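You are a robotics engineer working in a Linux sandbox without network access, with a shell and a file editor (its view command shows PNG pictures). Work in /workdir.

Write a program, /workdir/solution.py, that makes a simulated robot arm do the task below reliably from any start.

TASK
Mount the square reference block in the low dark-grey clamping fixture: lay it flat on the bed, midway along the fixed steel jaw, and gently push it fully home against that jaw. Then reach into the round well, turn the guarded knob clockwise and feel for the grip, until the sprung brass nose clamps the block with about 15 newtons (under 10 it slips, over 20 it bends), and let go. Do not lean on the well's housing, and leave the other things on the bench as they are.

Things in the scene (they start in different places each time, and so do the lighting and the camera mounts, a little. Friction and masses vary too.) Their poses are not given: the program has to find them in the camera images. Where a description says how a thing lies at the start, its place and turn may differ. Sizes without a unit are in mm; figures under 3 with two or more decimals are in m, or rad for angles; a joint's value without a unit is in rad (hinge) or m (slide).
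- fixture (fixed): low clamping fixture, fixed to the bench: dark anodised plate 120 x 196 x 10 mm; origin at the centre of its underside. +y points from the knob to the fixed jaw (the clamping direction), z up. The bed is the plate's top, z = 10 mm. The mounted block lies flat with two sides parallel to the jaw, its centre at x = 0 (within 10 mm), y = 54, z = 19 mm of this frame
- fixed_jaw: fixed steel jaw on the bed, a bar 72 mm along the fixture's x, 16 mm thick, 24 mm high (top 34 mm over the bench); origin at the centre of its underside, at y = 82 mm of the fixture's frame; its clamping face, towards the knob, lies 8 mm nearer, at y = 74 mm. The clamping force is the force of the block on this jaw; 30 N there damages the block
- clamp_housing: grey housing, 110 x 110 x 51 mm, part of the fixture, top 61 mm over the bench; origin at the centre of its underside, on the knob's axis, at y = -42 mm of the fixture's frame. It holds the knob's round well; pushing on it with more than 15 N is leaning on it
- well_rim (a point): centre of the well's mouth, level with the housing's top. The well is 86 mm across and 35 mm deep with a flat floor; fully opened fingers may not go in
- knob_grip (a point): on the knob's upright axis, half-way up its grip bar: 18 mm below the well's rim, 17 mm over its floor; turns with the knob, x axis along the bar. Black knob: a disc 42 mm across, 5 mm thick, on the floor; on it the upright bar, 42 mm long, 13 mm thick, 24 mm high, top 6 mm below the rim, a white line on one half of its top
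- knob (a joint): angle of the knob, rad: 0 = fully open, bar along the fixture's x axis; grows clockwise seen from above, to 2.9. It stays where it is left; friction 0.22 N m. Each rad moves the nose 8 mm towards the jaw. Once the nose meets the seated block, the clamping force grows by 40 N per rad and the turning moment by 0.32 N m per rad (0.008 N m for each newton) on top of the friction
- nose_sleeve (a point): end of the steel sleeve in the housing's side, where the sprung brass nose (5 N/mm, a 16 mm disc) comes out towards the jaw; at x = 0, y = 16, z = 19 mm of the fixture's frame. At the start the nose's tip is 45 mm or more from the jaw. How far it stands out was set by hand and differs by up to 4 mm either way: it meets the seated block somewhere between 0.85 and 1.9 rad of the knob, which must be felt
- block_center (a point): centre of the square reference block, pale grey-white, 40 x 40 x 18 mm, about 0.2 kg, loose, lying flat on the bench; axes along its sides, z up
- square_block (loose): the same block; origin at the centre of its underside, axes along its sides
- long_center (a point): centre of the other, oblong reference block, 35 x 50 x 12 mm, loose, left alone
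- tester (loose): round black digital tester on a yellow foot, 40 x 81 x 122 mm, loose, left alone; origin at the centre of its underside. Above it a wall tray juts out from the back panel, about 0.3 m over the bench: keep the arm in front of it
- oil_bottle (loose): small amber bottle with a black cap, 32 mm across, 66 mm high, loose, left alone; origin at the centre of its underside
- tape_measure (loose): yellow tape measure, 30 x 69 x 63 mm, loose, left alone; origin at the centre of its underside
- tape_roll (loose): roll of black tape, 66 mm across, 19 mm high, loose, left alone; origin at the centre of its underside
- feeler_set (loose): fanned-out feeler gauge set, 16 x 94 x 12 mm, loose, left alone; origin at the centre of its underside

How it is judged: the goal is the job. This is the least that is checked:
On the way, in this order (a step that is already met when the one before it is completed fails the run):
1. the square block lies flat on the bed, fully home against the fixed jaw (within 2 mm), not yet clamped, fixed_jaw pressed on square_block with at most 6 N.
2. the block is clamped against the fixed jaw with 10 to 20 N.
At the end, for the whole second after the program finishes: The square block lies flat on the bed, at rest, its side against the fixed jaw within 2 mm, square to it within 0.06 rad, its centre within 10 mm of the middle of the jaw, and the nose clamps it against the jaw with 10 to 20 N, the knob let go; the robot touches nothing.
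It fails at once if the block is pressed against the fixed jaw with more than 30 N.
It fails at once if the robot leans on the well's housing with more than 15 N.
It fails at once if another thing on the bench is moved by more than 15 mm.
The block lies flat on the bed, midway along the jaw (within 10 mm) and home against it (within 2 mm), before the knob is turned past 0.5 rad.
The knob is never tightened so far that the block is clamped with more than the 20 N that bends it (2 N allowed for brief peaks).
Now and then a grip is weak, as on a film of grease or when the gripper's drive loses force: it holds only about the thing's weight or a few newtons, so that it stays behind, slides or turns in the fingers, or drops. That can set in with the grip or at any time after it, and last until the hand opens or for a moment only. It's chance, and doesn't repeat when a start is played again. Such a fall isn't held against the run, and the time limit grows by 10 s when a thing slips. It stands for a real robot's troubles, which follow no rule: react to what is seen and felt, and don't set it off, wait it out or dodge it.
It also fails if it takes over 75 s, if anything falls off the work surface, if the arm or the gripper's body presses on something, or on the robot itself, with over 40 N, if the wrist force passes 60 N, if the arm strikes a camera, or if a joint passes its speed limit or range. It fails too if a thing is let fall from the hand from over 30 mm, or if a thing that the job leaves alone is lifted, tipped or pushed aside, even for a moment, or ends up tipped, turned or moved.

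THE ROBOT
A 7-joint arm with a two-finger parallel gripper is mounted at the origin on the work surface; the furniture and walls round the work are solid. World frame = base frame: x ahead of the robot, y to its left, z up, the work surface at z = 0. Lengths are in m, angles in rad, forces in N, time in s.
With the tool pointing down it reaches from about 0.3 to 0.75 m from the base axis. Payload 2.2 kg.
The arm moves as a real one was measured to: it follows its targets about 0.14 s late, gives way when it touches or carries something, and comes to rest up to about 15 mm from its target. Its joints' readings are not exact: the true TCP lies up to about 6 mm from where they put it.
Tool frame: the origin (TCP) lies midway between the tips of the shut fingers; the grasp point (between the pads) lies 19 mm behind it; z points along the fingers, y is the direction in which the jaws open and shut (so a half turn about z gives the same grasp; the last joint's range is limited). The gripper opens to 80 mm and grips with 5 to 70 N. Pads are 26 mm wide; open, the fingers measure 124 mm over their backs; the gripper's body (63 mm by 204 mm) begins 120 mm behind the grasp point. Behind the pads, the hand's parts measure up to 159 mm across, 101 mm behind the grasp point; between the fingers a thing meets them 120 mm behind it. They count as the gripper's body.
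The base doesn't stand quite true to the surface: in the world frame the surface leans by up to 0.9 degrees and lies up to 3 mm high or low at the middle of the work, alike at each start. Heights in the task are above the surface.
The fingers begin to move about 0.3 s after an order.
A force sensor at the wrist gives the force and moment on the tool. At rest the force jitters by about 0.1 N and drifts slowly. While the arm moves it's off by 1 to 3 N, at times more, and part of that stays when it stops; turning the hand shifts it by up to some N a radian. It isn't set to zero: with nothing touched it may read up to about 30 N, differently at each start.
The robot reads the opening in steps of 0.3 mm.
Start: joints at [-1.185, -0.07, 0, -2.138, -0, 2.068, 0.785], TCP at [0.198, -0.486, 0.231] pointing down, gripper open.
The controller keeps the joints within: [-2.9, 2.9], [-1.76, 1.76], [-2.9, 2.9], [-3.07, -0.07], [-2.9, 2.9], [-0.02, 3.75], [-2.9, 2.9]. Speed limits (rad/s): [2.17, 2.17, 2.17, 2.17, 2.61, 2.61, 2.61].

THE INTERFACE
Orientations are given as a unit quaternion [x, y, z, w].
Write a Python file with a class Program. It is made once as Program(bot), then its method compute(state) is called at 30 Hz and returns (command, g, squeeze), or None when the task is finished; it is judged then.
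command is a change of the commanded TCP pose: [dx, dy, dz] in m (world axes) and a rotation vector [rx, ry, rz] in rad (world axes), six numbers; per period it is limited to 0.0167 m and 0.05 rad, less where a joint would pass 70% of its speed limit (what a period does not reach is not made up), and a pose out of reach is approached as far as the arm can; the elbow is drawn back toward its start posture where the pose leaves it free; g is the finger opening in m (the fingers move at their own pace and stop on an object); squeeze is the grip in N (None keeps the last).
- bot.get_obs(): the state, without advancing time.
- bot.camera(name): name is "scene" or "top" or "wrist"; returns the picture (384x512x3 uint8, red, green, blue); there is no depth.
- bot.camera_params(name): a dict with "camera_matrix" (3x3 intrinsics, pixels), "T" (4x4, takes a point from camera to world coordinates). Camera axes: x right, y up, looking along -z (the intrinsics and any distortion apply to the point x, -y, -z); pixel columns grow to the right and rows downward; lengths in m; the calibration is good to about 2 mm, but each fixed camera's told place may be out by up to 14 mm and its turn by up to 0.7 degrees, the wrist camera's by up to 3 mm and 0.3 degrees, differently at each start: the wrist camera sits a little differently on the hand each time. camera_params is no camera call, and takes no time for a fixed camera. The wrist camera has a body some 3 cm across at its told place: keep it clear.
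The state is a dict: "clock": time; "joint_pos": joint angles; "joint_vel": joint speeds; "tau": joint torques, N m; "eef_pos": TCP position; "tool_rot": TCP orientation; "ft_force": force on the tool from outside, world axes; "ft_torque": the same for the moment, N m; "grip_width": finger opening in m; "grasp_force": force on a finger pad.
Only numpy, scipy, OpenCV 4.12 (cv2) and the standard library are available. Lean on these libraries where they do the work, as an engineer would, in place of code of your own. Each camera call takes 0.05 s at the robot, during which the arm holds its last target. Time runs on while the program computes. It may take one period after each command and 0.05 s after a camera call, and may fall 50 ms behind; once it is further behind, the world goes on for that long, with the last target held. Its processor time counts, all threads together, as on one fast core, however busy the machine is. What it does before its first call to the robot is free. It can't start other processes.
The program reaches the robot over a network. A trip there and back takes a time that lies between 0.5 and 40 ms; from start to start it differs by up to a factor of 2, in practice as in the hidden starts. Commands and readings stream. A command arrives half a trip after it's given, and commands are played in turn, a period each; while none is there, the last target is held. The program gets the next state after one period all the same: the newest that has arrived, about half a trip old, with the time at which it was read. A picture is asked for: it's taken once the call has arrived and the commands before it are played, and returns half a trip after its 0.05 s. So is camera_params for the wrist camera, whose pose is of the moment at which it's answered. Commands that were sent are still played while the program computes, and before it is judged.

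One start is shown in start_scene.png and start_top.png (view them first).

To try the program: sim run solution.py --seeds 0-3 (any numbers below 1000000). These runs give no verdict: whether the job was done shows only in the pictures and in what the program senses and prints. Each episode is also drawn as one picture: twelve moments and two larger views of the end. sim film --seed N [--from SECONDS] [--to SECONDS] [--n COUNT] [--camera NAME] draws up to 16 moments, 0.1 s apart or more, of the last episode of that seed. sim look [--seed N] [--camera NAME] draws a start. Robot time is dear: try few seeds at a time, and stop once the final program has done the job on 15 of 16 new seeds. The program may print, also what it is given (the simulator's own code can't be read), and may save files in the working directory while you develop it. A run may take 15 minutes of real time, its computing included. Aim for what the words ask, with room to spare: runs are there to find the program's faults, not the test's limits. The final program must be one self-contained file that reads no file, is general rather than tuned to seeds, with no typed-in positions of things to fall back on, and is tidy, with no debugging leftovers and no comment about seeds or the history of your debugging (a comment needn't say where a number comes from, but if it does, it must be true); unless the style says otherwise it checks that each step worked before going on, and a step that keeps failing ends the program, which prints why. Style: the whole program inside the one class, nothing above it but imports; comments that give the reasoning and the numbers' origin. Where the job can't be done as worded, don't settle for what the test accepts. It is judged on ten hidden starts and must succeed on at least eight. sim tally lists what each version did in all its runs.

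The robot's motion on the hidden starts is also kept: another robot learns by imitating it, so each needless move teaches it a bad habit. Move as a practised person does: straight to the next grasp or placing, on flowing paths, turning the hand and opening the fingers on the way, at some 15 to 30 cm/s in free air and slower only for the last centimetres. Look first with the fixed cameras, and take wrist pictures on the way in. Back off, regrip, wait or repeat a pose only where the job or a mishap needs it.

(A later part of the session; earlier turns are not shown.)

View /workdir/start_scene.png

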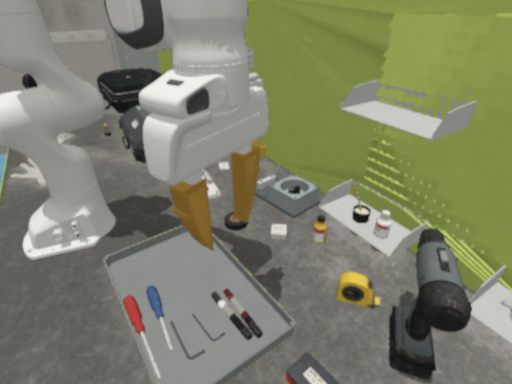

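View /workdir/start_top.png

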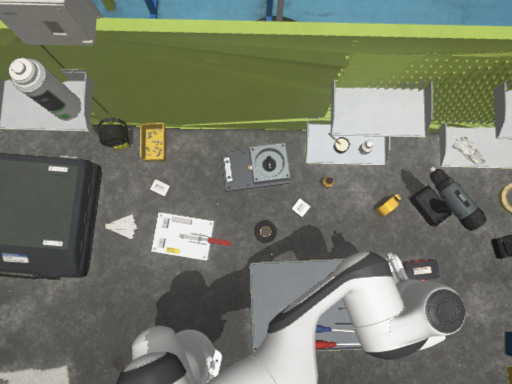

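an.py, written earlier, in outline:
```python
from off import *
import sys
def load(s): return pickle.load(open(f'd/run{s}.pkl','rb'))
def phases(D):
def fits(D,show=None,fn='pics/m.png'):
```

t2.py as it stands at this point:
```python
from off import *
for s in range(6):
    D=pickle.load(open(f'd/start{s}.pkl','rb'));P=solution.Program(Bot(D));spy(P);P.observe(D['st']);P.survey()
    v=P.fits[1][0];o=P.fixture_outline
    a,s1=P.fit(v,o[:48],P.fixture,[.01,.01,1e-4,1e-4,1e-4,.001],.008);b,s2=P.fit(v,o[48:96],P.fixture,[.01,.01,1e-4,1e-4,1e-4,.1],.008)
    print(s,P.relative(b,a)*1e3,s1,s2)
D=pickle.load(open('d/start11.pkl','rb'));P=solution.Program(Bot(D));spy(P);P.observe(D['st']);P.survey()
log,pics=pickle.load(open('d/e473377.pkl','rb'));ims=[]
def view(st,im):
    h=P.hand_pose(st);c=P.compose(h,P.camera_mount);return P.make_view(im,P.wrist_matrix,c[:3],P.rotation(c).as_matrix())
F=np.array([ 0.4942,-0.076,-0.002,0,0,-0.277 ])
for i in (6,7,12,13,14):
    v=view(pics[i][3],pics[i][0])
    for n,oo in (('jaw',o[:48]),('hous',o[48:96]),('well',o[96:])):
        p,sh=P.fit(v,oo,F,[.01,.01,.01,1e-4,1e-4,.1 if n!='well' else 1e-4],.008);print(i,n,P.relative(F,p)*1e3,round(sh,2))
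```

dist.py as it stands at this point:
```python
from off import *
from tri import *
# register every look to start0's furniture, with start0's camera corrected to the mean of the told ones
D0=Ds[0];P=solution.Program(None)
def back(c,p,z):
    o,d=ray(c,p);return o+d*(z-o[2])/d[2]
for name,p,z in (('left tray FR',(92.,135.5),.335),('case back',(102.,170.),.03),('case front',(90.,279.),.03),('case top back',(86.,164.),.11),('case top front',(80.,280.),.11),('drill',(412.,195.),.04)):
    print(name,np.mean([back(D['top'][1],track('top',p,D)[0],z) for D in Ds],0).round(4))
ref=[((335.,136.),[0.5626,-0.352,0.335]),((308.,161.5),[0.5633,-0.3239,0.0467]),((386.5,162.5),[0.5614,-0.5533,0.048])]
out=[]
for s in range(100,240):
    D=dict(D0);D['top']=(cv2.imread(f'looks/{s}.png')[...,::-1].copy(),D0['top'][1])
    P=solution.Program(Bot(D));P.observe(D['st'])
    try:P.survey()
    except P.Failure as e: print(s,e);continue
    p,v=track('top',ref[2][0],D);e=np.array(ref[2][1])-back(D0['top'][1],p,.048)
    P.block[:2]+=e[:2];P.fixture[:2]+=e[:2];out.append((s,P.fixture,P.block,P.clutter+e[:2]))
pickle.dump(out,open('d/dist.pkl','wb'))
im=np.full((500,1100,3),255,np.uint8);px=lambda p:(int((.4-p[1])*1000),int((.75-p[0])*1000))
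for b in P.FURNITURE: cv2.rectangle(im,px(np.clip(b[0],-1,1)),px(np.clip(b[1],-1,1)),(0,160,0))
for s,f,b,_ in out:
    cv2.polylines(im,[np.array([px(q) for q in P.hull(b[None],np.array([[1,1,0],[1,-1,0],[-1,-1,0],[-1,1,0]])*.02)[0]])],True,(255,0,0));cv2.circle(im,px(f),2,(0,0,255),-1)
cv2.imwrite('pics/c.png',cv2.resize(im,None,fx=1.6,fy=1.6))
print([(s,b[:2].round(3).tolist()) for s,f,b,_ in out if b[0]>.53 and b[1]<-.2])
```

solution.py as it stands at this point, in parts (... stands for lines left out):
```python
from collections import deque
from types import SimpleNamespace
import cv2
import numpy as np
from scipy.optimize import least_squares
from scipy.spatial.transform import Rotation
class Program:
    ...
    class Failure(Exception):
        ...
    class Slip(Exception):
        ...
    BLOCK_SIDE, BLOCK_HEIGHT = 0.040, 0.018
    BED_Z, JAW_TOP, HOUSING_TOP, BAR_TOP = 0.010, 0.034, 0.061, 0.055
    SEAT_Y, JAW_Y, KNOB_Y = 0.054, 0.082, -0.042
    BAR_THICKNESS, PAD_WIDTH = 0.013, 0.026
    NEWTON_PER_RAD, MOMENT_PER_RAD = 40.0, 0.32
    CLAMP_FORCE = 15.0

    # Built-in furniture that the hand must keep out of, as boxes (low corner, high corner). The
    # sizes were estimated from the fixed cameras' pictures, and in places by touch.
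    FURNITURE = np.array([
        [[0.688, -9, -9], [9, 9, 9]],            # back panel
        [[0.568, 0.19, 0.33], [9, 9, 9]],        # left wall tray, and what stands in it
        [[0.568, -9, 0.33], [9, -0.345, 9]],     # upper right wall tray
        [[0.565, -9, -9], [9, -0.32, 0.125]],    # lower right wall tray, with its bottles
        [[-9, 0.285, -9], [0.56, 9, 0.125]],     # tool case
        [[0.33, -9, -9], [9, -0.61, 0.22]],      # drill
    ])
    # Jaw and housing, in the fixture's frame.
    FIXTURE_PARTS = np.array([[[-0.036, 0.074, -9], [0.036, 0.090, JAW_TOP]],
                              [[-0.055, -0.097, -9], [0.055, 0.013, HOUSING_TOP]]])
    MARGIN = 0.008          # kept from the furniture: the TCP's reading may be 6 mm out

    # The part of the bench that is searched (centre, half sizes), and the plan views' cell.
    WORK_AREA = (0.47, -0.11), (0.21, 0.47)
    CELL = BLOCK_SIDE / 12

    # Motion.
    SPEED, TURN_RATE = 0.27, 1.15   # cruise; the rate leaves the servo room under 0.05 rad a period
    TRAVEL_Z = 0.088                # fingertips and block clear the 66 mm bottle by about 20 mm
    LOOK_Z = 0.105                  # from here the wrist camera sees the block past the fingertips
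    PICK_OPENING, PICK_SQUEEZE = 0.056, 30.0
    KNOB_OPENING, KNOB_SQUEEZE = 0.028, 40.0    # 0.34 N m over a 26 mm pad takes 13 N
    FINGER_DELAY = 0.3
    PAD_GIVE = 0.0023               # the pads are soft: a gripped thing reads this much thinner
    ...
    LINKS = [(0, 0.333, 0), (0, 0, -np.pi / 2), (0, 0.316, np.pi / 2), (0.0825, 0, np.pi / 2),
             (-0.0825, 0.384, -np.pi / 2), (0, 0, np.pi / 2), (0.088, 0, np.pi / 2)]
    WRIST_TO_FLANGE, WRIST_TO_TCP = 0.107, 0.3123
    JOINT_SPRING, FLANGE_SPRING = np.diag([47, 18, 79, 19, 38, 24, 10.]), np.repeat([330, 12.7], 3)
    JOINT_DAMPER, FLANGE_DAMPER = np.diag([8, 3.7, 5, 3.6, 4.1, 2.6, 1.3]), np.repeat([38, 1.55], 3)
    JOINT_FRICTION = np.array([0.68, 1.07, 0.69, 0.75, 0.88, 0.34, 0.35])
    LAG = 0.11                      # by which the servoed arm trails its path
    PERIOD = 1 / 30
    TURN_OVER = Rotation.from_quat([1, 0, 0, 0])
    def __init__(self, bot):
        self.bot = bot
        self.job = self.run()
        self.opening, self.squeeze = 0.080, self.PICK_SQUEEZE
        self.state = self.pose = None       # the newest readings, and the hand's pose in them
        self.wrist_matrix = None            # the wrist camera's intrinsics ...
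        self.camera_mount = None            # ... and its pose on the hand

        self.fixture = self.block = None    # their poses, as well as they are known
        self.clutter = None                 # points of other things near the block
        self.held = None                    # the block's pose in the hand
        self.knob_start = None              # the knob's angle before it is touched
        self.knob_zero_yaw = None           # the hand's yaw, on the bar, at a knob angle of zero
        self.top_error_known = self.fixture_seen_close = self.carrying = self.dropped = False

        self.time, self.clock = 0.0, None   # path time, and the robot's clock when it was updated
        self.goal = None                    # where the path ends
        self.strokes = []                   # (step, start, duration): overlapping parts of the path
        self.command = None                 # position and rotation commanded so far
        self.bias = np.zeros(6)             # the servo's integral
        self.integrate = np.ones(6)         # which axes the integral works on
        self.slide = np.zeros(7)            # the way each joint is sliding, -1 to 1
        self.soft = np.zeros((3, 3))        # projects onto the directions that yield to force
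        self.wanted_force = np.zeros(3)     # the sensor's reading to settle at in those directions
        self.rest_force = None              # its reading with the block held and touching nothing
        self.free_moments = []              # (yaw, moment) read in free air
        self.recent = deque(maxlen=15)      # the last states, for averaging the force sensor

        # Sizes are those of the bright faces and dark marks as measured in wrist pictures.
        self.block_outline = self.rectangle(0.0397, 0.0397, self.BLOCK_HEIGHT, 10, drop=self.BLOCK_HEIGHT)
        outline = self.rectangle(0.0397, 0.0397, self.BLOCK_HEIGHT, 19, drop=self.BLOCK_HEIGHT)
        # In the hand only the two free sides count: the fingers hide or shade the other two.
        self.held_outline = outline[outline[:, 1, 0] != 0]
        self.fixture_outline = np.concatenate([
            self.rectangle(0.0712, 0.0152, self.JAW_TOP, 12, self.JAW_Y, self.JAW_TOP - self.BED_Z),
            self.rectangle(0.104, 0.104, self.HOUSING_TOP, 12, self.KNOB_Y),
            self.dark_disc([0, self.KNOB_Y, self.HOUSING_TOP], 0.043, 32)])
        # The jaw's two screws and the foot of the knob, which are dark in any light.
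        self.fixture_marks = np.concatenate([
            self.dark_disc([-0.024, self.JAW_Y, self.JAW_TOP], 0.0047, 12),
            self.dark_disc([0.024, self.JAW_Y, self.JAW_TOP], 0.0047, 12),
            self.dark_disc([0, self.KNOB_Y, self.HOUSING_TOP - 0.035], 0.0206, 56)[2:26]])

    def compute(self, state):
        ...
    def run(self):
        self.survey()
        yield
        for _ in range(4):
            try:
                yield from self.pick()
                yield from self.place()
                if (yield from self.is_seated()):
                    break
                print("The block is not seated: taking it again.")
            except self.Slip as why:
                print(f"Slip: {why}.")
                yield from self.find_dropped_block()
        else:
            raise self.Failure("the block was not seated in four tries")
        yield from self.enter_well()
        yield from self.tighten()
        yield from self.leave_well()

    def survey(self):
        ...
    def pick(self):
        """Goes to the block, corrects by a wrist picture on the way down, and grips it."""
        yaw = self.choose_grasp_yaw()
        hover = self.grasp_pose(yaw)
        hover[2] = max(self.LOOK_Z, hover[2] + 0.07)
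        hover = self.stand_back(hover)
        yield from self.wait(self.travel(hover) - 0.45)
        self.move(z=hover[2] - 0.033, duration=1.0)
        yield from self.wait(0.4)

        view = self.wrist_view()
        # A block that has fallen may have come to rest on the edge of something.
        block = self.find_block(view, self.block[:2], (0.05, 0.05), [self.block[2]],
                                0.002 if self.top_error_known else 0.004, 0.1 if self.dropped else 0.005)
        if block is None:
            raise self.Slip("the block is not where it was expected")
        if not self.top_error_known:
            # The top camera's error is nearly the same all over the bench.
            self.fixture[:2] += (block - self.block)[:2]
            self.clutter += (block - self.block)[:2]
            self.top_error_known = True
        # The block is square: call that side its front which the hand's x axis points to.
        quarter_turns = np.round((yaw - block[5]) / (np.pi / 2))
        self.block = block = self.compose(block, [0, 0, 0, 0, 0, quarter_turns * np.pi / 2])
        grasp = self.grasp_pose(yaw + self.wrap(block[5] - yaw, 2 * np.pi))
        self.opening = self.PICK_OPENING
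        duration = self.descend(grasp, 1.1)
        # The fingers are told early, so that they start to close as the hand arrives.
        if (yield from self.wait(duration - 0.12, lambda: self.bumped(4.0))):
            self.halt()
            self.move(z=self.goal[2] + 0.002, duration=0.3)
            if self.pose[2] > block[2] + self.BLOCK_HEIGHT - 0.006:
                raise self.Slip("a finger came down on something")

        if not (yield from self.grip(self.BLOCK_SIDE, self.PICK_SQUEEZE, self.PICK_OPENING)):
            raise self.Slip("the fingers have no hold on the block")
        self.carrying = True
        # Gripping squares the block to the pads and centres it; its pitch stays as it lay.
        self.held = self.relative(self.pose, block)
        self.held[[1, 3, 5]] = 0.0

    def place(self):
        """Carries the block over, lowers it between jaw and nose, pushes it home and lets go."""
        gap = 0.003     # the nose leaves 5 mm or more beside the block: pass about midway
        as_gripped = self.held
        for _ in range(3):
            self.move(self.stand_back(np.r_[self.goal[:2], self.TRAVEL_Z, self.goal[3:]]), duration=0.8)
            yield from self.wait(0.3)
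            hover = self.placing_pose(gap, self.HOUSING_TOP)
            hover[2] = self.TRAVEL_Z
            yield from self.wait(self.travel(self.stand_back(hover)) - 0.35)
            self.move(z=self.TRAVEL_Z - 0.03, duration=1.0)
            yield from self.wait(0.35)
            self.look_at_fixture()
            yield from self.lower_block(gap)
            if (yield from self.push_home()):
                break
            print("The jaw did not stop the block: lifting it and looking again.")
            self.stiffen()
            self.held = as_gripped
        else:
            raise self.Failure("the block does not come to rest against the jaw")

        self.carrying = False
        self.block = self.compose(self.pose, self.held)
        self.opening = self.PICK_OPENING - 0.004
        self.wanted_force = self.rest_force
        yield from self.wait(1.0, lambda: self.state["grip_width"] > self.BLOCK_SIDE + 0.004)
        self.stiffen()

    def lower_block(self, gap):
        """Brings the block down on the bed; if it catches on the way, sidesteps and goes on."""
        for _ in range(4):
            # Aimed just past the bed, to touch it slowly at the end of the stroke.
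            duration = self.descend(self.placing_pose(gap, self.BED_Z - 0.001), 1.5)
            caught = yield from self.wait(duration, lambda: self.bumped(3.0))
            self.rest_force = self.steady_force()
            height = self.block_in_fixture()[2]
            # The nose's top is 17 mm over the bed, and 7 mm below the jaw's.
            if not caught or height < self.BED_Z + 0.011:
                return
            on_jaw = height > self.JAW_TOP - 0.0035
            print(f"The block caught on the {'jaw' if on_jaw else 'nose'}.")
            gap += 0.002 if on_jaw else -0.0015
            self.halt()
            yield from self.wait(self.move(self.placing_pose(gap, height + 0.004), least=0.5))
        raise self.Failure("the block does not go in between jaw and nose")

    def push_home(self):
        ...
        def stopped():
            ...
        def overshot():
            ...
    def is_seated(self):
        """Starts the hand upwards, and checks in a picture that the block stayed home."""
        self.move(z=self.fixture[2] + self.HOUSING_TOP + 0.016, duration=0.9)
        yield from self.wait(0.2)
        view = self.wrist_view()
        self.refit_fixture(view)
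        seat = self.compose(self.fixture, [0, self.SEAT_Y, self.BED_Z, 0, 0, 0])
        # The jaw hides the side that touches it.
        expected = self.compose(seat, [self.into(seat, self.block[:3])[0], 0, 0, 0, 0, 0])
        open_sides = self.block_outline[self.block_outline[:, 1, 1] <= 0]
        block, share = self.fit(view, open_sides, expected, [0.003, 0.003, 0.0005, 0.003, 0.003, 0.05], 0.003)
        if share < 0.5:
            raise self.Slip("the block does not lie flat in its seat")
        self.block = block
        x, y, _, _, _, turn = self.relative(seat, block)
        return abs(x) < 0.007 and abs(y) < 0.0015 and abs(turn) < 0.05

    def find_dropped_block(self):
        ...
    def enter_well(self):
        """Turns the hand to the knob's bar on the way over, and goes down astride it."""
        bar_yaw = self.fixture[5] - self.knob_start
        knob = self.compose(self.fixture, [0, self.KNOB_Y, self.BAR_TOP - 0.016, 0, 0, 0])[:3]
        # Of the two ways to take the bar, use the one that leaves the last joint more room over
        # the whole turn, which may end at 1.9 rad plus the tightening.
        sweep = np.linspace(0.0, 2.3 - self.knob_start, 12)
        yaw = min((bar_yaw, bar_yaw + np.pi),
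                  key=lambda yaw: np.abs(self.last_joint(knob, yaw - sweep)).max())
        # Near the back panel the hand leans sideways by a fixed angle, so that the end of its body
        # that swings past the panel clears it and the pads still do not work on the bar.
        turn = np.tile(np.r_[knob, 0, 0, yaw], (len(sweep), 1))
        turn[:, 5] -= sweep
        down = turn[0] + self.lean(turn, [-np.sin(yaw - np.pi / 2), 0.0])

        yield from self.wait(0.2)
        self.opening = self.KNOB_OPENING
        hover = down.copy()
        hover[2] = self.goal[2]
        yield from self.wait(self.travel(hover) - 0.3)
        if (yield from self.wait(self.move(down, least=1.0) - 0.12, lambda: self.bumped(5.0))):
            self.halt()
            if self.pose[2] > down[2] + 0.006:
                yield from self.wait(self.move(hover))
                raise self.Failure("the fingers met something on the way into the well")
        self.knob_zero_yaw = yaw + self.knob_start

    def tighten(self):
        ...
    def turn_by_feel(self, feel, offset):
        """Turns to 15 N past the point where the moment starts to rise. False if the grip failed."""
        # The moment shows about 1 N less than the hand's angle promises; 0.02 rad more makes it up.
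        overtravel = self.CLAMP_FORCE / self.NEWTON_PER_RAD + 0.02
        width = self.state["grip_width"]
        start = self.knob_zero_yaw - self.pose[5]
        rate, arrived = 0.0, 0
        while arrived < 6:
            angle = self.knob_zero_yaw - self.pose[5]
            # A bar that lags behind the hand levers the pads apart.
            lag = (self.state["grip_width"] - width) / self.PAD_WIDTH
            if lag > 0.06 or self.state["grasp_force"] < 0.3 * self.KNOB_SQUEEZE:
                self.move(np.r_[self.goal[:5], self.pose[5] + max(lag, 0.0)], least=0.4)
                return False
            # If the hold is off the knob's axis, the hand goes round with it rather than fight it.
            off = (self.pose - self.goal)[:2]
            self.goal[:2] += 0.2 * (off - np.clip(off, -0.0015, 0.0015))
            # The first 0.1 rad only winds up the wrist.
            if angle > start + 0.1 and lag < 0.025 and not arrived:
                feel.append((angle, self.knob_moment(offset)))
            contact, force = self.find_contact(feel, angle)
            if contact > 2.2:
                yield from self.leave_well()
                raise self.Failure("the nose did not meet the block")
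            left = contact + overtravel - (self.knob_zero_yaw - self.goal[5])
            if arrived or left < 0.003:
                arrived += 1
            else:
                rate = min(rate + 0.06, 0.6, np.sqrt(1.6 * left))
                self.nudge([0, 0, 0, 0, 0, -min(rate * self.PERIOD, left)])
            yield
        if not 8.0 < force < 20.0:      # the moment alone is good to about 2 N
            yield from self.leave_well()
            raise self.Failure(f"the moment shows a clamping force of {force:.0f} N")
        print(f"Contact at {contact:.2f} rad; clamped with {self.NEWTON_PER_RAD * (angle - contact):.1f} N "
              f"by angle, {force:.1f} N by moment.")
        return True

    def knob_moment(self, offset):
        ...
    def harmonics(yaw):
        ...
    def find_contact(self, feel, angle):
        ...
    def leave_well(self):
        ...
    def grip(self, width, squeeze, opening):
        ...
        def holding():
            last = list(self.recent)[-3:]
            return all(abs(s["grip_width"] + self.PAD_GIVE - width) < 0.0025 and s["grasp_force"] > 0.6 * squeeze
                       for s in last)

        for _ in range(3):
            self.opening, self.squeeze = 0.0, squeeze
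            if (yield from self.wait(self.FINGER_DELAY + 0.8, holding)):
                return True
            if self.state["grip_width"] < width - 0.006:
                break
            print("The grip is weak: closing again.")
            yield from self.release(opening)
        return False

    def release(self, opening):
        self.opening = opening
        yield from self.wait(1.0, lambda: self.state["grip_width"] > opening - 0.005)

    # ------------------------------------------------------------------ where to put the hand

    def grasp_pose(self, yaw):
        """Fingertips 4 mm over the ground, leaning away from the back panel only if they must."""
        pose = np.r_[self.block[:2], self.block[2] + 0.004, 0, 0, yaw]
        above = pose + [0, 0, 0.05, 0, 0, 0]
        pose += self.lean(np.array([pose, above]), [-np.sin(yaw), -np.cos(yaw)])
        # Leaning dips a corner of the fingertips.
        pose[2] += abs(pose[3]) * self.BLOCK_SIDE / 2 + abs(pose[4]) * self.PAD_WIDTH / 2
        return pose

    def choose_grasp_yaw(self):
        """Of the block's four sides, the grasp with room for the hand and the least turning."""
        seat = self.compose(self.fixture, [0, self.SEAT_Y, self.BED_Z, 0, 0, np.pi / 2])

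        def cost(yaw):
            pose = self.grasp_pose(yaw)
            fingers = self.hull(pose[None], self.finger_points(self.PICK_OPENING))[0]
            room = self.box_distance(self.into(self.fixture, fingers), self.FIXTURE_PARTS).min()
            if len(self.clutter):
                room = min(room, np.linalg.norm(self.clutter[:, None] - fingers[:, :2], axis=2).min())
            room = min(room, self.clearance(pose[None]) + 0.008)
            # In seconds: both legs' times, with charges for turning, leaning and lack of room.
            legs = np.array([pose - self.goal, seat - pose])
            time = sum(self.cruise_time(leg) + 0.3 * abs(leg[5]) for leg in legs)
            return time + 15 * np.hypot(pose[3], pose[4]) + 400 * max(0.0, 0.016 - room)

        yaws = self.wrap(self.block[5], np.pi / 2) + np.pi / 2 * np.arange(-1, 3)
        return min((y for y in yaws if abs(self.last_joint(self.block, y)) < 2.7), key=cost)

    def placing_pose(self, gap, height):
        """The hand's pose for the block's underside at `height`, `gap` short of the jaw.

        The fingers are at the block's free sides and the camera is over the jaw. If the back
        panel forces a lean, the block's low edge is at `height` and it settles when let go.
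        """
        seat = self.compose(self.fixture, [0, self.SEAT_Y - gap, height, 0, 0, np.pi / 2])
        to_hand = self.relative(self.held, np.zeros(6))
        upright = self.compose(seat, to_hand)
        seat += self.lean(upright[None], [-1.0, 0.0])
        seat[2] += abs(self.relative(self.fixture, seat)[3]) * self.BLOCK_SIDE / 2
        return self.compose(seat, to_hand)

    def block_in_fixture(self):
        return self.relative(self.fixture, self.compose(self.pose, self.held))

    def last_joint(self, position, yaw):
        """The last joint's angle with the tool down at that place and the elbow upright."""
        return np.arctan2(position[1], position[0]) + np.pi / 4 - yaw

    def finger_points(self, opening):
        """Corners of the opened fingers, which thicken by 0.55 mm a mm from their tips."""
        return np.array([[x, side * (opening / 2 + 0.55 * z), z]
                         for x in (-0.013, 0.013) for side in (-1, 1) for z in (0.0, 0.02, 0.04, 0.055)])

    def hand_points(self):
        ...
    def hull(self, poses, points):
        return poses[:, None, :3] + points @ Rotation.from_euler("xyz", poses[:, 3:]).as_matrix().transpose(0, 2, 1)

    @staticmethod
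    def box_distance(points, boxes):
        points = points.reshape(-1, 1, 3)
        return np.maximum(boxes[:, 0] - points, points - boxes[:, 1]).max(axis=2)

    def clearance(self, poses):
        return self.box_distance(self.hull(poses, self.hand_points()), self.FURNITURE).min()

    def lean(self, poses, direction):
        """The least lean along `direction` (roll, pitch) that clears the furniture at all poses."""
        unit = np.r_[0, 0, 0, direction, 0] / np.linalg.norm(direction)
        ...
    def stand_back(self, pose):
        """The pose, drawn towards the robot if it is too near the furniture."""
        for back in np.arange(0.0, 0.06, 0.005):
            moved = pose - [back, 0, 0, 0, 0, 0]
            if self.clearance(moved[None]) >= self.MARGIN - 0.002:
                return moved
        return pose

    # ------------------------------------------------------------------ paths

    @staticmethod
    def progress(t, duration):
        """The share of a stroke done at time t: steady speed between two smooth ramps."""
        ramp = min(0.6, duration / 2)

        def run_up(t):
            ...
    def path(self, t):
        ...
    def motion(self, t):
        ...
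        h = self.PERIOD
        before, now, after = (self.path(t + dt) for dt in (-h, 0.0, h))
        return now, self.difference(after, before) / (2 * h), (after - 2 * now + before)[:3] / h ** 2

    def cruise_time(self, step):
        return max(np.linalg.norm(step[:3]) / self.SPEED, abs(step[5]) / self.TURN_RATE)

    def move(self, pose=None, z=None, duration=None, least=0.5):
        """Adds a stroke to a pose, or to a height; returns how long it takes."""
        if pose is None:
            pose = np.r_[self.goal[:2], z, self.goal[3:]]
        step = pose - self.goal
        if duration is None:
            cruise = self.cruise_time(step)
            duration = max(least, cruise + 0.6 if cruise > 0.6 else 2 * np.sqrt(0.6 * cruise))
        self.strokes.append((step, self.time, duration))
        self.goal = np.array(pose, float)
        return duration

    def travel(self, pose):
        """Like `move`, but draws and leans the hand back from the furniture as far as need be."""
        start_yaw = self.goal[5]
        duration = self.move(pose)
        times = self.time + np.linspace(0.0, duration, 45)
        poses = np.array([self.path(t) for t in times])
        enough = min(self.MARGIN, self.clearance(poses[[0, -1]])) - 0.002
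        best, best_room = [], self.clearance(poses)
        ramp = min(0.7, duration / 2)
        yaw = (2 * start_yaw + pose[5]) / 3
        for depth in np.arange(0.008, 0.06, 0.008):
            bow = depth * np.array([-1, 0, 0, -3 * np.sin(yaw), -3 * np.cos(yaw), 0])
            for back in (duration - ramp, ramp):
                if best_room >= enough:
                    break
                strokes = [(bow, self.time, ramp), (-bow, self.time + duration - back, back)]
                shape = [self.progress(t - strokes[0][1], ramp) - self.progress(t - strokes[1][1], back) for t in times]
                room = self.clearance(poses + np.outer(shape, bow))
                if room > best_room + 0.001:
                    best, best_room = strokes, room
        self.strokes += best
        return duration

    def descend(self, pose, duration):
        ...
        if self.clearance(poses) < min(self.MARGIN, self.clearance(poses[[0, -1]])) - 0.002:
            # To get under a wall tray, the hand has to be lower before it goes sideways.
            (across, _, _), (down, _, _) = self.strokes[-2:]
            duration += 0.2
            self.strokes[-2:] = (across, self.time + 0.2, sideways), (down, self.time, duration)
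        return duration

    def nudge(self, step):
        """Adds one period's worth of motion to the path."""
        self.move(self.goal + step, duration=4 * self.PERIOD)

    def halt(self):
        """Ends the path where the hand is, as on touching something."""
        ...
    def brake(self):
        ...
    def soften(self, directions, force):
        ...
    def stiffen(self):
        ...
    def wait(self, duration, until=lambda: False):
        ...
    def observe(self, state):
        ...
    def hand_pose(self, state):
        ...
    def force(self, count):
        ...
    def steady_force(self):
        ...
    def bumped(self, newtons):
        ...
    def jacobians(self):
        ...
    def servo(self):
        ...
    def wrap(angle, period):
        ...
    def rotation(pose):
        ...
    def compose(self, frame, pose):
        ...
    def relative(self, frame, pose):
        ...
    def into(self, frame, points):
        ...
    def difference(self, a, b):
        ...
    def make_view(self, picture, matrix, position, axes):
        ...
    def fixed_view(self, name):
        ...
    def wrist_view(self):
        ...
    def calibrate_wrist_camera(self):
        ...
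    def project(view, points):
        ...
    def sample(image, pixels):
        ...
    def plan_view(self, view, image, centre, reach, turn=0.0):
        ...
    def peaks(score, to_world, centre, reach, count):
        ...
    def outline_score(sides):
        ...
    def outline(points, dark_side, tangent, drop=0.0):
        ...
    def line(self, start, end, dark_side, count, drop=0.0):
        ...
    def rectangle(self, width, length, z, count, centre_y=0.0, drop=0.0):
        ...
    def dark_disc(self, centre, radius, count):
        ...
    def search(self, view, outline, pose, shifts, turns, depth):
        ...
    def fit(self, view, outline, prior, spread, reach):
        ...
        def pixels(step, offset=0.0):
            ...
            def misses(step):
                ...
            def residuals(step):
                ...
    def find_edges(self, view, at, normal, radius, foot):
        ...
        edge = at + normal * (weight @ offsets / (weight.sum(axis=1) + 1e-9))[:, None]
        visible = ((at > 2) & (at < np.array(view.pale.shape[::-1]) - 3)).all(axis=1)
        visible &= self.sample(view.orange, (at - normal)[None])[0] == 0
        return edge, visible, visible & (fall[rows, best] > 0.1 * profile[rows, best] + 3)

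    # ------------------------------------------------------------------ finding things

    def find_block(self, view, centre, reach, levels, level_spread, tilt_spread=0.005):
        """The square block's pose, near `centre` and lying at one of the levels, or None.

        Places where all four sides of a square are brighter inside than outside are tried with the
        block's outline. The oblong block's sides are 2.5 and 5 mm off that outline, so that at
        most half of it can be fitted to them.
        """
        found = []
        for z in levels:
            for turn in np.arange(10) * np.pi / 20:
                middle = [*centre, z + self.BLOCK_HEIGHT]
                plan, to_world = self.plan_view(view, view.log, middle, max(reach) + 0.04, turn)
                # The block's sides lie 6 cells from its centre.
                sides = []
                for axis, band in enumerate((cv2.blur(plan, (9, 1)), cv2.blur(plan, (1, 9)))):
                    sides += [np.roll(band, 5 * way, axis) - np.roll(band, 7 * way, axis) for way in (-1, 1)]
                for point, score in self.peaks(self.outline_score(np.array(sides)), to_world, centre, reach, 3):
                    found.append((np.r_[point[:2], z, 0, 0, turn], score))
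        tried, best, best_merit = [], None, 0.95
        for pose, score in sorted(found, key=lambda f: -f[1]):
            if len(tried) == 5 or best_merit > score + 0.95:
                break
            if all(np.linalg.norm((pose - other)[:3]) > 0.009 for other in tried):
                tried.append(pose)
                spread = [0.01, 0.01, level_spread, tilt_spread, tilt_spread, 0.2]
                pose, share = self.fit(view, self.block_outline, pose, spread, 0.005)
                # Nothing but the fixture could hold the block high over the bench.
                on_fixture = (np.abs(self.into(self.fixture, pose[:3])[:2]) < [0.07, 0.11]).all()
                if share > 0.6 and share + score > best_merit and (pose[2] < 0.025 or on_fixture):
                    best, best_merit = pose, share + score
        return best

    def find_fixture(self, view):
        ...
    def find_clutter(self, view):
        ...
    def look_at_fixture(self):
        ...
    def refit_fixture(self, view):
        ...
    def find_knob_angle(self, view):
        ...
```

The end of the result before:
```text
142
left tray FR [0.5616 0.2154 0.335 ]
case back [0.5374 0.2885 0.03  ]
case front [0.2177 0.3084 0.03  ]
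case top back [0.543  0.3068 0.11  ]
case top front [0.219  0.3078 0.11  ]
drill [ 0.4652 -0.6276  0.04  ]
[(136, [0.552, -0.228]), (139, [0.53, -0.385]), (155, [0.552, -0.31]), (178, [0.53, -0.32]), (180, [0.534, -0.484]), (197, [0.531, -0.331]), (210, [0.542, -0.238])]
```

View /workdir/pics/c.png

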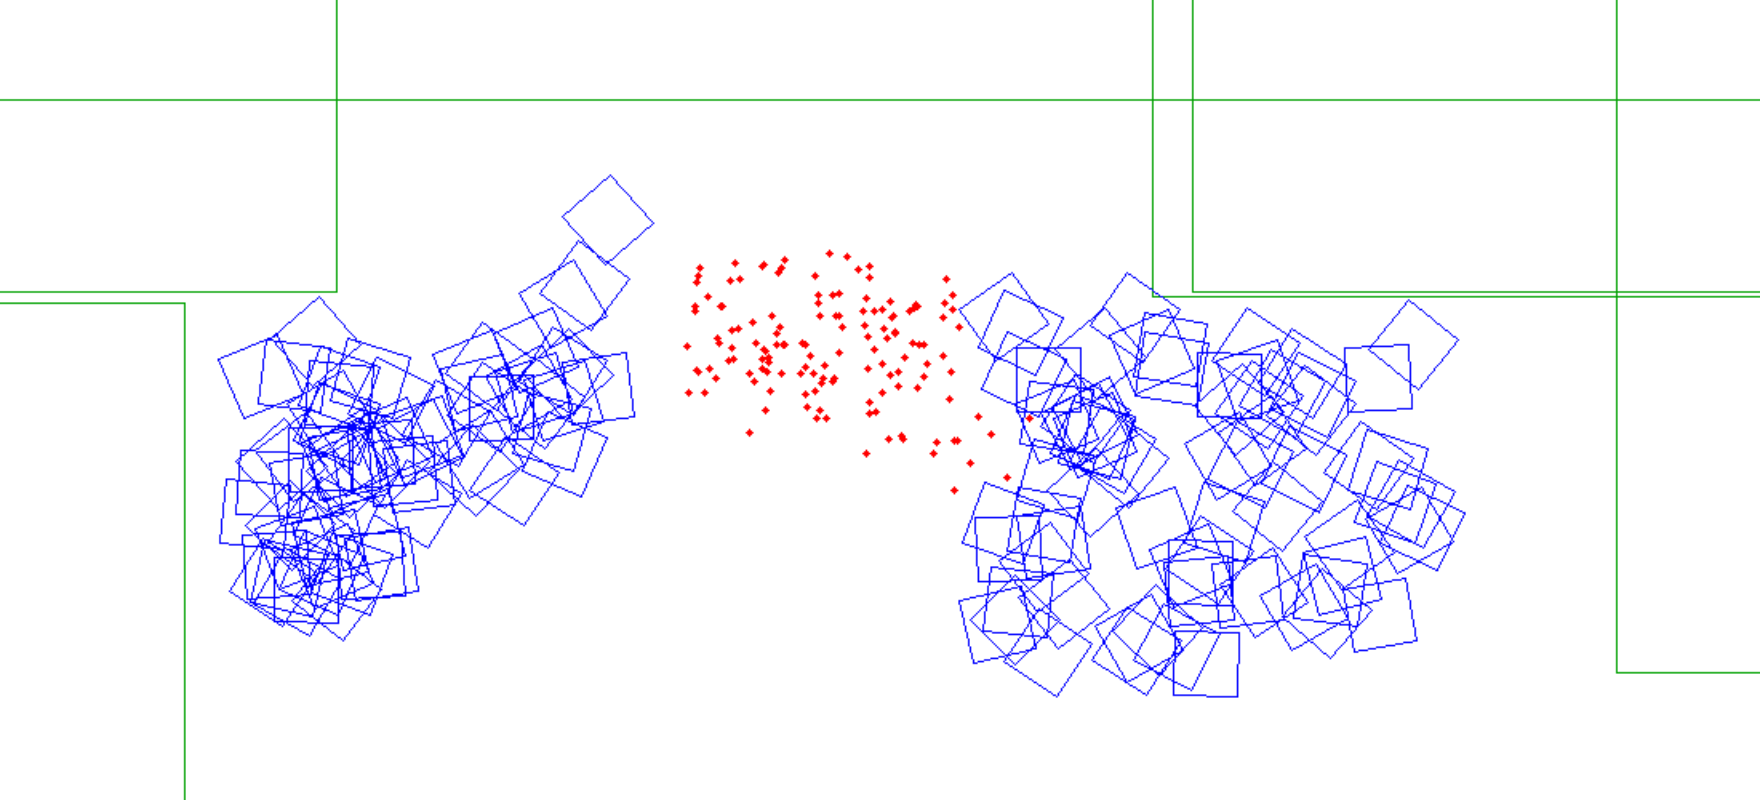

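```bash
cd /workdir && cat ed.py && python3 - <<'E'
from ed import *
between('''    # Built-in furniture that''','''    # Jaw and housing, in''','''    # Built-in furniture that the hand must keep out of, as boxes (low corner, high corner). The
    # back panel was found by touch; the rest was measured in the fixed cameras' pictures.
    FURNITURE = np.array([
        [[0.688, -9, -9], [9, 9, 9]],                # back panel
        [[0.562, 0.208, 0.33], [9, 9, 9]],           # left wall tray, and what stands in it
        [[0.562, -9, 0.33], [9, -0.348, 9]],         # upper right wall tray
        [[0.562, -9, 0.042], [9, -0.321, 0.056]],    # floor of the lower right wall tray ...
        [[0.576, -9, 0.042], [9, -0.321, 0.122]],    # ... and its sides and bottles
        [[-9, 0.29, -9], [0.55, 9, 0.125]],          # tool case
        [[0.33, -9, -9], [9, -0.61, 0.22]],          # drill
    ])
''')
between('''        yaw = self.choose_grasp_yaw()
        hover =''','''        view = self.wrist_view()
        # A block that''','''        yaw = self.choose_grasp_yaw()
        hover = self.grasp_pose(yaw)
        hover[2] = max(self.LOOK_Z, hover[2] + 0.07)
        # The fingers narrow just after the picture, in which they could hide the block.
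        yield from self.wait(self.approach(hover) - 0.2)
        self.opening = self.PICK_OPENING
        yield from self.wait(0.15)

''')
rep('''        block = self.find_block(view, self.block[:2], (0.05, 0.05), [self.block[2]],
                                0.002 if self.top_error_known else 0.004, 0.1 if self.dropped else 0.005)''',
'''        block = self.find_block(view, self.block[:2], (0.05, 0.05), [self.block[2]],
                                0.002 if self.top_error_known else 0.004, 0.1 if self.dropped else 0.005,
                                turns=self.block[5] + np.array([-0.08, 0.0, 0.08]))''')
rep('''        self.opening = self.PICK_OPENING
        duration = self.descend(grasp, 1.1)''','''        duration = self.descend(grasp, 1.1)''')
rep('''                yield from self.place()
                if (yield from self.is_seated()):
                    break
                print("The block is not seated: taking it again.")
''','''                if not (yield from self.place()):
                    print("The block did not go home: putting it back to take it afresh.")
                    yield from self.put_back()
                elif (yield from self.is_seated()):
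                    break
                else:
                    print("The block is not seated: taking it again.")
''')
between('''    def place(self):''','''    def lower_block''','''    def place(self):
        """Carries the block over, lowers it between jaw and nose, pushes it home and lets go.
        False, with the block still held, if it does not go home."""
        gap = 0.003     # the nose leaves 5 mm or more beside the block: pass about midway
        yield from self.carry(self.placing_pose(gap, self.HOUSING_TOP))
        self.look_at_fixture()
        if not ((yield from self.lower_block(gap)) and (yield from self.push_home())):
            return False
        self.wanted_force = self.rest_force
        yield from self.let_go()
        return True

    def put_back(self):
        """Sets the block down where it was taken from."""
        self.stiffen()
        self.held = self.held_at_first
        pose = self.compose(self.block, self.relative(self.held, np.zeros(6)))
        yield from self.carry(pose)
        yield from self.wait(self.descend(pose, 1.5) + self.LAG, lambda: self.bumped(3.0))
        self.halt()
        yield from self.let_go()
        yield from self.wait(self.move(z=self.TRAVEL_Z) - 0.3)

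    def carry(self, pose):
        """Lifts the block and flows over to above `pose`."""
        self.move(z=self.TRAVEL_Z, duration=0.8)
        yield from self.wait(self.approach(np.r_[pose[:2], self.TRAVEL_Z, pose[3:]], delay=0.3))

    def let_go(self):
        self.carrying = False
        self.block = self.compose(self.pose, self.held)
        self.opening = self.PICK_OPENING - 0.004
        yield from self.wait(1.0, lambda: self.state["grip_width"] > self.BLOCK_SIDE + 0.004)
        self.stiffen()

''')
rep('''        self.held[[1, 3, 5]] = 0.0
''','''        self.held[[1, 3, 5]] = 0.0
        self.held_at_first = self.held
''')
rep('''        self.held = None                    # the block's pose in the hand
''','''        self.held = None                    # the block's pose in the hand ...
        self.held_at_first = None           # ... and that pose as it was gripped
''')
rep('''        """Brings the block down on the bed; if it catches on the way, sidesteps and goes on."""
        for _ in range(4):''','''        """Brings the block down on the bed, sidestepping if it catches; says whether it got there."""
        for _ in range(3):''')
rep('''            if not caught or height < self.BED_Z + 0.011:
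                return
''','''            if not caught or height < self.BED_Z + 0.011:
                return True
''')
rep('''        raise self.Failure("the block does not go in between jaw and nose")
''','''        return False
''')
rep('''self.lean(turn, [-np.sin(yaw - np.pi / 2), 0.0])''','''self.make_room(turn, self.hand_discs(self.KNOB_OPENING), [[0, 0, 0, 0.18, 0, 0]])[0]''')
between('''    def grasp_pose(self, yaw):''','''        # Leaning dips''','''    def grasp_pose(self, yaw):
        """Fingertips 4 mm over the ground. Only if the furniture is in the way does the hand lean,
        or take the block up to 7 mm off its middle, which still leaves the whole pad on it."""
        pose = np.r_[self.block[:2], self.block[2] + 0.004, 0, 0, yaw]
        ways = [[0.007 * np.cos(yaw), 0.007 * np.sin(yaw), 0, 0, 0, 0], [0, 0, 0, 0.15, 0, 0], [0, 0, 0, 0, 0.15, 0]]
        pose += self.make_room(self.column(pose, 0.04), self.hand_discs(self.PICK_OPENING), ways)[0]
''')
between('''            fingers = self.hull(pose[None], self.finger_points''','''        yaws = self.wrap(''','''            fingers = self.hull(pose[None], tips[:, :3])[0]
            distances = [self.box_distance(self.into(self.fixture, fingers), self.FIXTURE_PARTS).min(),
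                         np.linalg.norm(self.clutter[:, None] - fingers[:, :2], axis=2).min(initial=1.0)]
            crowding = max(0.016 + tips[0, 3] - min(distances), self.intrusion(pose[None], discs).max())
            # The way down is judged with 15 mm to spare, for the top camera's error.
            detour = self.intrusion(self.column(pose, self.LOOK_Z), discs + [0, 0, 0, 0.015]).max()
            # In seconds: both legs' times, with charges for turning, leaning and lack of room.
            legs = np.array([pose - self.goal, seat - pose])
            time = sum(self.cruise_time(leg) + 0.3 * abs(leg[5]) for leg in legs)
            return time + 15 * np.hypot(pose[3], pose[4]) + 400 * crowding + 30 * detour

''')
rep('''        seat = self.compose(self.fixture, [0, self.SEAT_Y, self.BED_Z, 0, 0, np.pi / 2])

        def cost''','''        seat = self.compose(self.fixture, [0, self.SEAT_Y, self.BED_Z, 0, 0, np.pi / 2])
        discs = self.hand_discs(self.PICK_OPENING)
        tips = discs[discs[:, 2] < 0.055]

        def cost''')
rep('''        seat += self.lean(upright[None], [-1.0, 0.0])
''','''        seat += self.make_room(upright[None], self.hand_discs(), [[0, 0, 0, 0.18, 0, 0]])[0]
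''')
between('''    def finger_points(self, opening):''','''    def hull(''','''    def hand_discs(self, opening=None):
        """The hand and what it carries as level discs (x, y, z, radius); by default as it is now."""
        if opening is None:
            opening = self.BLOCK_SIDE if self.carrying else self.opening
        # A finger is a wedge that thickens by 0.55 mm a mm, to 40 mm; discs fill its corners.
        discs = [[x, side * (opening / 2 + y), z, 0.008] for z in np.linspace(0.0, 0.117, 10)
                 for y in np.arange(min(0.55 * z, 0.04) - 0.007, -0.008, -0.02)
                 for x in (-0.006, 0.006) for side in (-1, 1)]
        discs += [[0, y, z, 0.034] for y in np.linspace(-0.069, 0.069, 7) for z in (0.139, 0.205)]    # body
        discs += [[0.066, -0.009, z, 0.019] for z in (0.17, 0.2)]                                    # camera
        discs += [[0, 0, z, 0.047] for z in np.linspace(0.23, 0.39, 9)]                              # wrist
        discs += [[0, y, 0.252, 0.03] for y in (-0.04, -0.061)]                                      # its grip
        if self.carrying:
            corners = [[x, y, z] for x in (-0.011, 0.011) for y in (-0.011, 0.011) for z in (0.0, self.BLOCK_HEIGHT)]
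            discs += [[*corner, 0.012] for corner in self.hull(self.held[None], np.array(corners))[0]]
        return np.array(discs)

    @staticmethod
    def column(pose, height):
        return pose + np.outer(np.linspace(0.0, height, 5), [0, 0, 1, 0, 0, 0])

''')
between('''    def clearance(self, poses):''','''    # ------------------------------------------------------------------ paths''','''    def intrusion(self, poses, discs):
        """For each pose and disc, how far the disc lies within the margin of furniture beside it."""
        centres = self.hull(poses, discs[:, :3]).transpose(2, 0, 1)[:, None]
        low, high = self.FURNITURE.transpose(1, 2, 0)[..., None, None]
        x, y, z = np.maximum(low - centres, centres - high)
        distance = np.sqrt(np.maximum(x, 0) ** 2 + np.maximum(y, 0) ** 2) + np.minimum(np.maximum(x, y), 0)
        level = np.clip((self.MARGIN - z) / 0.004, 0.0, 1.0)
        return (level * np.maximum(self.MARGIN + discs[:, 3] - distance, 0.0)).max(axis=0)

    def make_room(self, poses, discs, ways, shapes=None, allowed=0.0):
        """The least offsets, one for each of `shapes`, that take the poses clear of the furniture.

        An offset is made of at most once each of `ways`. A shape says how much of its offset goes
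        to each pose; by default one offset goes to all. `allowed` is the intrusion to put up with.
        """
        shapes = np.ones((len(poses), 1)) if shapes is None else shapes
        ways, allowed = np.array(ways), np.broadcast_to(allowed, len(discs))
        size = shapes.shape[1] * len(ways)
        if (self.intrusion(poses, discs) - allowed).max() < 0.001:
            return np.zeros((shapes.shape[1], 6))
        near = self.intrusion(poses, discs + [0, 0, 0, 0.02]).any(axis=0)

        def excess(amounts, extra=0.0):
            # A whole way is worth 2 mm of intrusion.
            moved = poses + shapes @ amounts.reshape(-1, len(ways)) @ ways + extra
            return np.maximum(self.intrusion(moved, discs[near]) - allowed[near], 0.0) / 0.002

        def jacobian(amounts):
            here = excess(amounts)
            slopes = np.array([(excess(amounts, 0.001 * way) - here) / 0.001 for way in ways])
            return np.vstack([np.einsum("wpd,ps->pdsw", slopes, shapes).reshape(-1, size), np.eye(size)])

        amounts = least_squares(lambda amounts: np.r_[excess(amounts).ravel(), amounts], np.zeros(size), jacobian,
                                bounds=(-1.0, 1.0), max_nfev=12, xtol=0.02, ftol=0.02).x
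        return amounts.reshape(-1, len(ways)) @ ways

    def stand_back(self, pose, sink=0.0):
        """The pose, drawn back if it or the `sink` metres below it are too near the furniture."""
        return pose + self.make_room(self.column(pose, -sink), self.hand_discs(), self.DETOUR)[0]

''')
rep('''    MARGIN = 0.008          # kept from the furniture: the TCP's reading may be 6 mm out
''','''    MARGIN = 0.009          # kept from the furniture: the TCP's reading may be 6 mm out
    DETOUR = np.diag([0.06, 0.06, 0, 0.12, 0.12, 0])[[0, 1, 3, 4]]     # the most it shifts and leans to pass
''')
rep('''    def move(self, pose=None, z=None, duration=None, least=0.5):''','''    def move(self, pose=None, z=None, duration=None, least=0.5, delay=0.0):''')
rep('''        self.strokes.append((step, self.time, duration))''','''        self.strokes.append((step, self.time + delay, duration))''')
between('''    def travel(self, pose):''','''    def nudge(''','''    def keep_clear(self, duration):
        """Bends the coming stretch of the path round the furniture; its ends stay where they are."""
        knots, span = np.linspace(0.0, duration, max(3, round(duration / 0.65) + 1), retstep=True)
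        times = np.linspace(0.0, duration, int(duration / 0.05))
        poses, discs = np.array([self.path(self.time + t) for t in times]), self.hand_discs()
        # Each inner knot has a bow that swells from the knot before it and fades to the next.
        ramps = np.array([[self.progress(t - knot, span) for knot in knots[:-1]] for t in times])
        bows = self.make_room(poses, discs, self.DETOUR, -np.diff(ramps),
                              allowed=self.intrusion(poses[[0, -1]], discs).max(axis=0))
        if bows.any():
            steps = np.diff(bows, axis=0, prepend=0.0, append=0.0)
            self.strokes += [(step, self.time + knot, span) for step, knot in zip(steps, knots)]

    def travel(self, pose):
        """Like `move`, but round the furniture."""
        duration = self.move(pose)
        self.keep_clear(duration)
        return duration

    def approach(self, hover, delay=0.0):
        """Travels to `hover` and rounds the corner into a slow sinking; returns when it is there."""
        sink = 0.032
        arrival = delay + self.move(self.stand_back(hover, sink), delay=delay)
        self.move(z=hover[2] - sink, duration=1.0, delay=arrival - 0.4)
        self.keep_clear(arrival)
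        return arrival

    def descend(self, pose, duration):
        """Goes down to a pose, with the sideways part done early; returns how long it takes."""
        sideways = self.move(np.r_[pose[:2], self.goal[2], pose[3:]], least=0.5)
        duration = self.move(pose, duration=max(duration, sideways + 0.5))
        self.keep_clear(duration - 0.45)
        return duration

''')
rep('''    def find_block(self, view, centre, reach, levels, level_spread, tilt_spread=0.005):
        """The square block's pose, near `centre` and lying at one of the levels, or None.
''','''    def find_block(self, view, centre, reach, levels, level_spread, tilt_spread=0.005, turns=None):
        """The square block's pose, near `centre`, at one of the levels and turns, or None.
''')
rep('''            for turn in np.arange(10) * np.pi / 20:''','''            for turn in np.arange(10) * np.pi / 20 if turns is None else turns:''')
save()
E
awk 'length>120' solution.py; grep -n "clearance\|hand_points\|finger_points\|\.lean(" solution.py
cat > t12.py <<'E'
from an import *
ST=pickle.load(open('d/start0.pkl','rb'))['st']
def run(name,fx,bl,clutter,err=(0,0),verbose=False):
    P=solution.Program(None);P.observe(ST);P.fixture=fx.copy();P.block=bl.copy();P.clutter=clutter.copy()
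    P.block[:2]+=err;P.clutter+=err
    tr=[];cpu={};ph=['app']
    def wait(d):
        D=P.hand_discs()
        for _ in range(int(d*30+.99)): P.time+=1/30;tr.append((ph[0],P.path(P.time),D))
    def T(f,*a,**k):
        t=time.process_time();d=f(*a,**k);cpu[ph[0]]=cpu.get(ph[0],0)+time.process_time()-t;return d
    yaw=T(P.choose_grasp_yaw);h=T(P.grasp_pose,yaw);h[2]=max(P.LOOK_Z,h[2]+.07)
    wait(T(P.approach,h)-.05);ph[0]='desc';P.opening=P.PICK_OPENING;P.block=bl.copy()
    hov=P.path(P.time);g=T(P.grasp_pose,yaw);wait(T(P.descend,g,1.1)+.2)
    b=P.compose(P.block,[0,0,0,0,0,np.round((yaw-P.block[5])/(np.pi/2))*np.pi/2]);P.held=P.relative(g,b);P.held[[1,3,5]]=0;P.carrying=True
    ph[0]='carry';h=T(P.placing_pose,.003,P.HOUSING_TOP);P.move(z=P.TRAVEL_Z,duration=.8);wait(T(P.approach,np.r_[h[:2],P.TRAVEL_Z,h[3:]],delay=.3))
    ph[0]='lower';pl=T(P.placing_pose,.003,.009);wait(T(P.descend,pl,1.5));P.carrying=False;P.opening=.052
    ph[0]='knob';P.knob_start=.1;P.move(z=.077,duration=.9);wait(.3);P.wait=lambda d,u=None:(wait(d),(yield))[1] and False
    t=time.process_time();list(P.enter_well());dn=P.goal.copy();P.move(P.goal-[0,0,0,0,0,2.2],duration=3);wait(3);P.move(z=.096);wait(1)
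    res={};cl=1
    for p,q,D in tr:
        res[p]=max(res.get(p,0),P.intrusion(q[None],D).max())
        if p in('app','desc','carry') and len(clutter):
            H=P.hull(q[None],D[:,:3])[0];m=H[:,2]<.068
            if m.any(): cl=min(cl,(np.linalg.norm(clutter[:,None]-H[m,:2],axis=2)-D[m,3]).min())
    Q=np.array([q for _,q,_ in tr]);v=np.linalg.norm(np.diff(Q[:,:3],axis=0),axis=1).max()*30;a=np.linalg.norm(np.diff(Q[:,:3],2,axis=0),axis=1).max()*900
    if verbose or max(res.values())>.003 or max(cpu.values())>.06:
        print(name,bl[:2].round(3),'g',g[3:].round(2),'sl %.0f'%(P.held[0]*1e3),'hov',((hov-g)[:2]*1e3).round(),'pl %.2f kn %.2f'%(pl[3],dn[3]),'intr',{k:round(float(x)*1e3) for k,x in res.items() if x>.001},'lean %.2f v %.2f a %.1f'%(np.hypot(Q[:,3],Q[:,4]).max(),v,a),'cpu',[round(x*1e3) for x in cpu.values()],'clut %.0f'%(cl*1e3))
    return tr
if __name__=='__main__':
    for s in (511,513,3):
        D=pickle.load(open(f'd/start{s}.pkl','rb'));P=solution.Program(Bot(D));P.observe(D['st']);P.survey();b=P.block.copy()
        if s==513:b[:2]=.557,-.314
        run(s,P.fixture,b,P.clutter+(b-P.block)[:2],(P.block-b)[:2],True)
    rng=np.random.default_rng(0)
    for s,f,b,c in pickle.load(open('d/dist.pkl','rb')): run(s,f,b,c,rng.normal(size=2)*.008)
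E
OMP_NUM_THREADS=1 OPENBLAS_NUM_THREADS=1 python3 t12.py
```

```text
s=open('/workdir/solution.py').read()
def rep(a,b):
    global s
    assert s.count(a)==1,(a,s.count(a));s=s.replace(a,b)
def between(a,b,new):
    global s
    i=s.index(a);j=s.index(b,i);s=s[:i]+new+s[j:]
def save(): open('/workdir/solution.py','w').write(s)
511 [ 0.554 -0.276] g [-0.01  0.03  1.14] sl -1 hov [-0.  1.] pl -0.00 kn 0.00 intr {} lean 0.05 v 0.27 a 1.0 cpu [213, 27, 13, 7] clut 17
513 [ 0.557 -0.314] g [-0.04 -0.06 -0.89] sl 1 hov [ 8. 18.] pl -0.00 kn 0.00 intr {'app': 2, 'carry': 3} lean 0.08 v 0.27 a 1.0 cpu [120, 64, 187, 9] clut 7
3 [ 0.522 -0.5  ] g [-0.15 -0.13  0.84] sl 4 hov [-0.  0.] pl -0.00 kn 0.00 intr {} lean 0.20 v 0.32 a 1.0 cpu [184, 29, 110, 8] clut 16
103 [0.613 0.02 ] g [-0.06 -0.07  0.72] sl 1 hov [10.  7.] pl 0.00 kn 0.00 intr {} lean 0.16 v 0.27 a 0.9 cpu [128, 27, 11, 7] clut 17
113 [ 0.516 -0.414] g [ 0.02 -0.03 -0.55] sl 1 hov [-5. -8.] pl -0.00 kn 0.00 intr {'desc': 1} lean 0.03 v 0.27 a 0.9 cpu [109, 21, 100, 9] clut 24
120 [0.46  0.224] g [0.  0.  2.3] sl 0 hov [-9.  8.] pl -0.00 kn 0.00 intr {} lean 0.09 v 0.27 a 1.0 cpu [136, 4, 12, 7] clut 18
121 [ 0.509 -0.369] g [ 0.   -0.01 -0.02] sl 0 hov [8. 6.] pl -0.06 kn -0.09 intr {} lean 0.09 v 0.27 a 1.0 cpu [120, 21, 89, 17] clut 37
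122 [0.429 0.241] g [0.   0.   1.47] sl 0 hov [ 2. -3.] pl -0.00 kn 0.00 intr {} lean 0.00 v 0.27 a 1.0 cpu [64, 5, 12, 6] clut 17
133 [ 0.504 -0.402] g [ 0.    0.   -0.51] sl 0 hov [11. 11.] pl -0.02 kn -0.06 intr {} lean 0.06 v 0.27 a 1.0 cpu [142, 4, 97, 16] clut 26
139 [ 0.53  -0.385] g [ 0.14 -0.14 -0.59] sl 5 hov [ 0. 16.] pl 0.00 kn 0.00 intr {} lean 0.20 v 0.27 a 0.9 cpu [98, 23, 59, 4] clut 13
155 [ 0.552 -0.31 ] g [-0.04 -0.04 -0.61] sl 0 hov [-6.  4.] pl -0.00 kn 0.00 intr {'app': 3, 'carry': 3} lean 0.06 v 0.27 a 0.9 cpu [210, 33, 94, 4] clut 13
178 [ 0.53 -0.32] g [-0.05 -0.1   0.41] sl 3 hov [ 2. -1.] pl -0.00 kn 0.00 intr {} lean 0.14 v 0.27 a 0.9 cpu [143, 30, 89, 7] clut 10
180 [ 0.534 -0.484] g [ 0.15 -0.15 -0.68] sl 6 hov [ 1. -2.] pl 0.00 kn 0.00 intr {'desc': 6} lean 0.21 v 0.27 a 0.9 cpu [157, 32, 111, 11] clut -6
189 [ 0.513 -0.461] g [-0.   -0.03  0.05] sl 0 hov [-15.  -2.] pl -0.00 kn 0.00 intr {} lean 0.07 v 0.31 a 1.1 cpu [47, 20, 80, 7] clut 31
195 [ 0.503 -0.42 ] g [ 0.    0.   -0.47] sl 0 hov [-16. -10.] pl -0.00 kn 0.00 intr {} lean 0.01 v 0.27 a 0.9 cpu [21, 4, 70, 7] clut 36
197 [ 0.531 -0.331] g [-0.04 -0.06 -0.17] sl 0 hov [-3. 16.] pl 0.00 kn 0.00 intr {'app': 3} lean 0.07 v 0.27 a 0.9 cpu [92, 26, 65, 4] clut 19
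198 [0.397 0.227] g [ 0.15 -0.15  0.08] sl 6 hov [-4. -8.] pl 0.00 kn 0.00 intr {'desc': 2} lean 0.21 v 0.27 a 0.9 cpu [63, 14, 6, 5] clut 5
228 [0.537 0.202] g [ 0.08 -0.07 -0.86] sl 0 hov [-9. -2.] pl -0.00 kn 0.00 intr {'app': 1} lean 0.11 v 0.28 a 0.8 cpu [114, 23, 51, 8] clut 14
```

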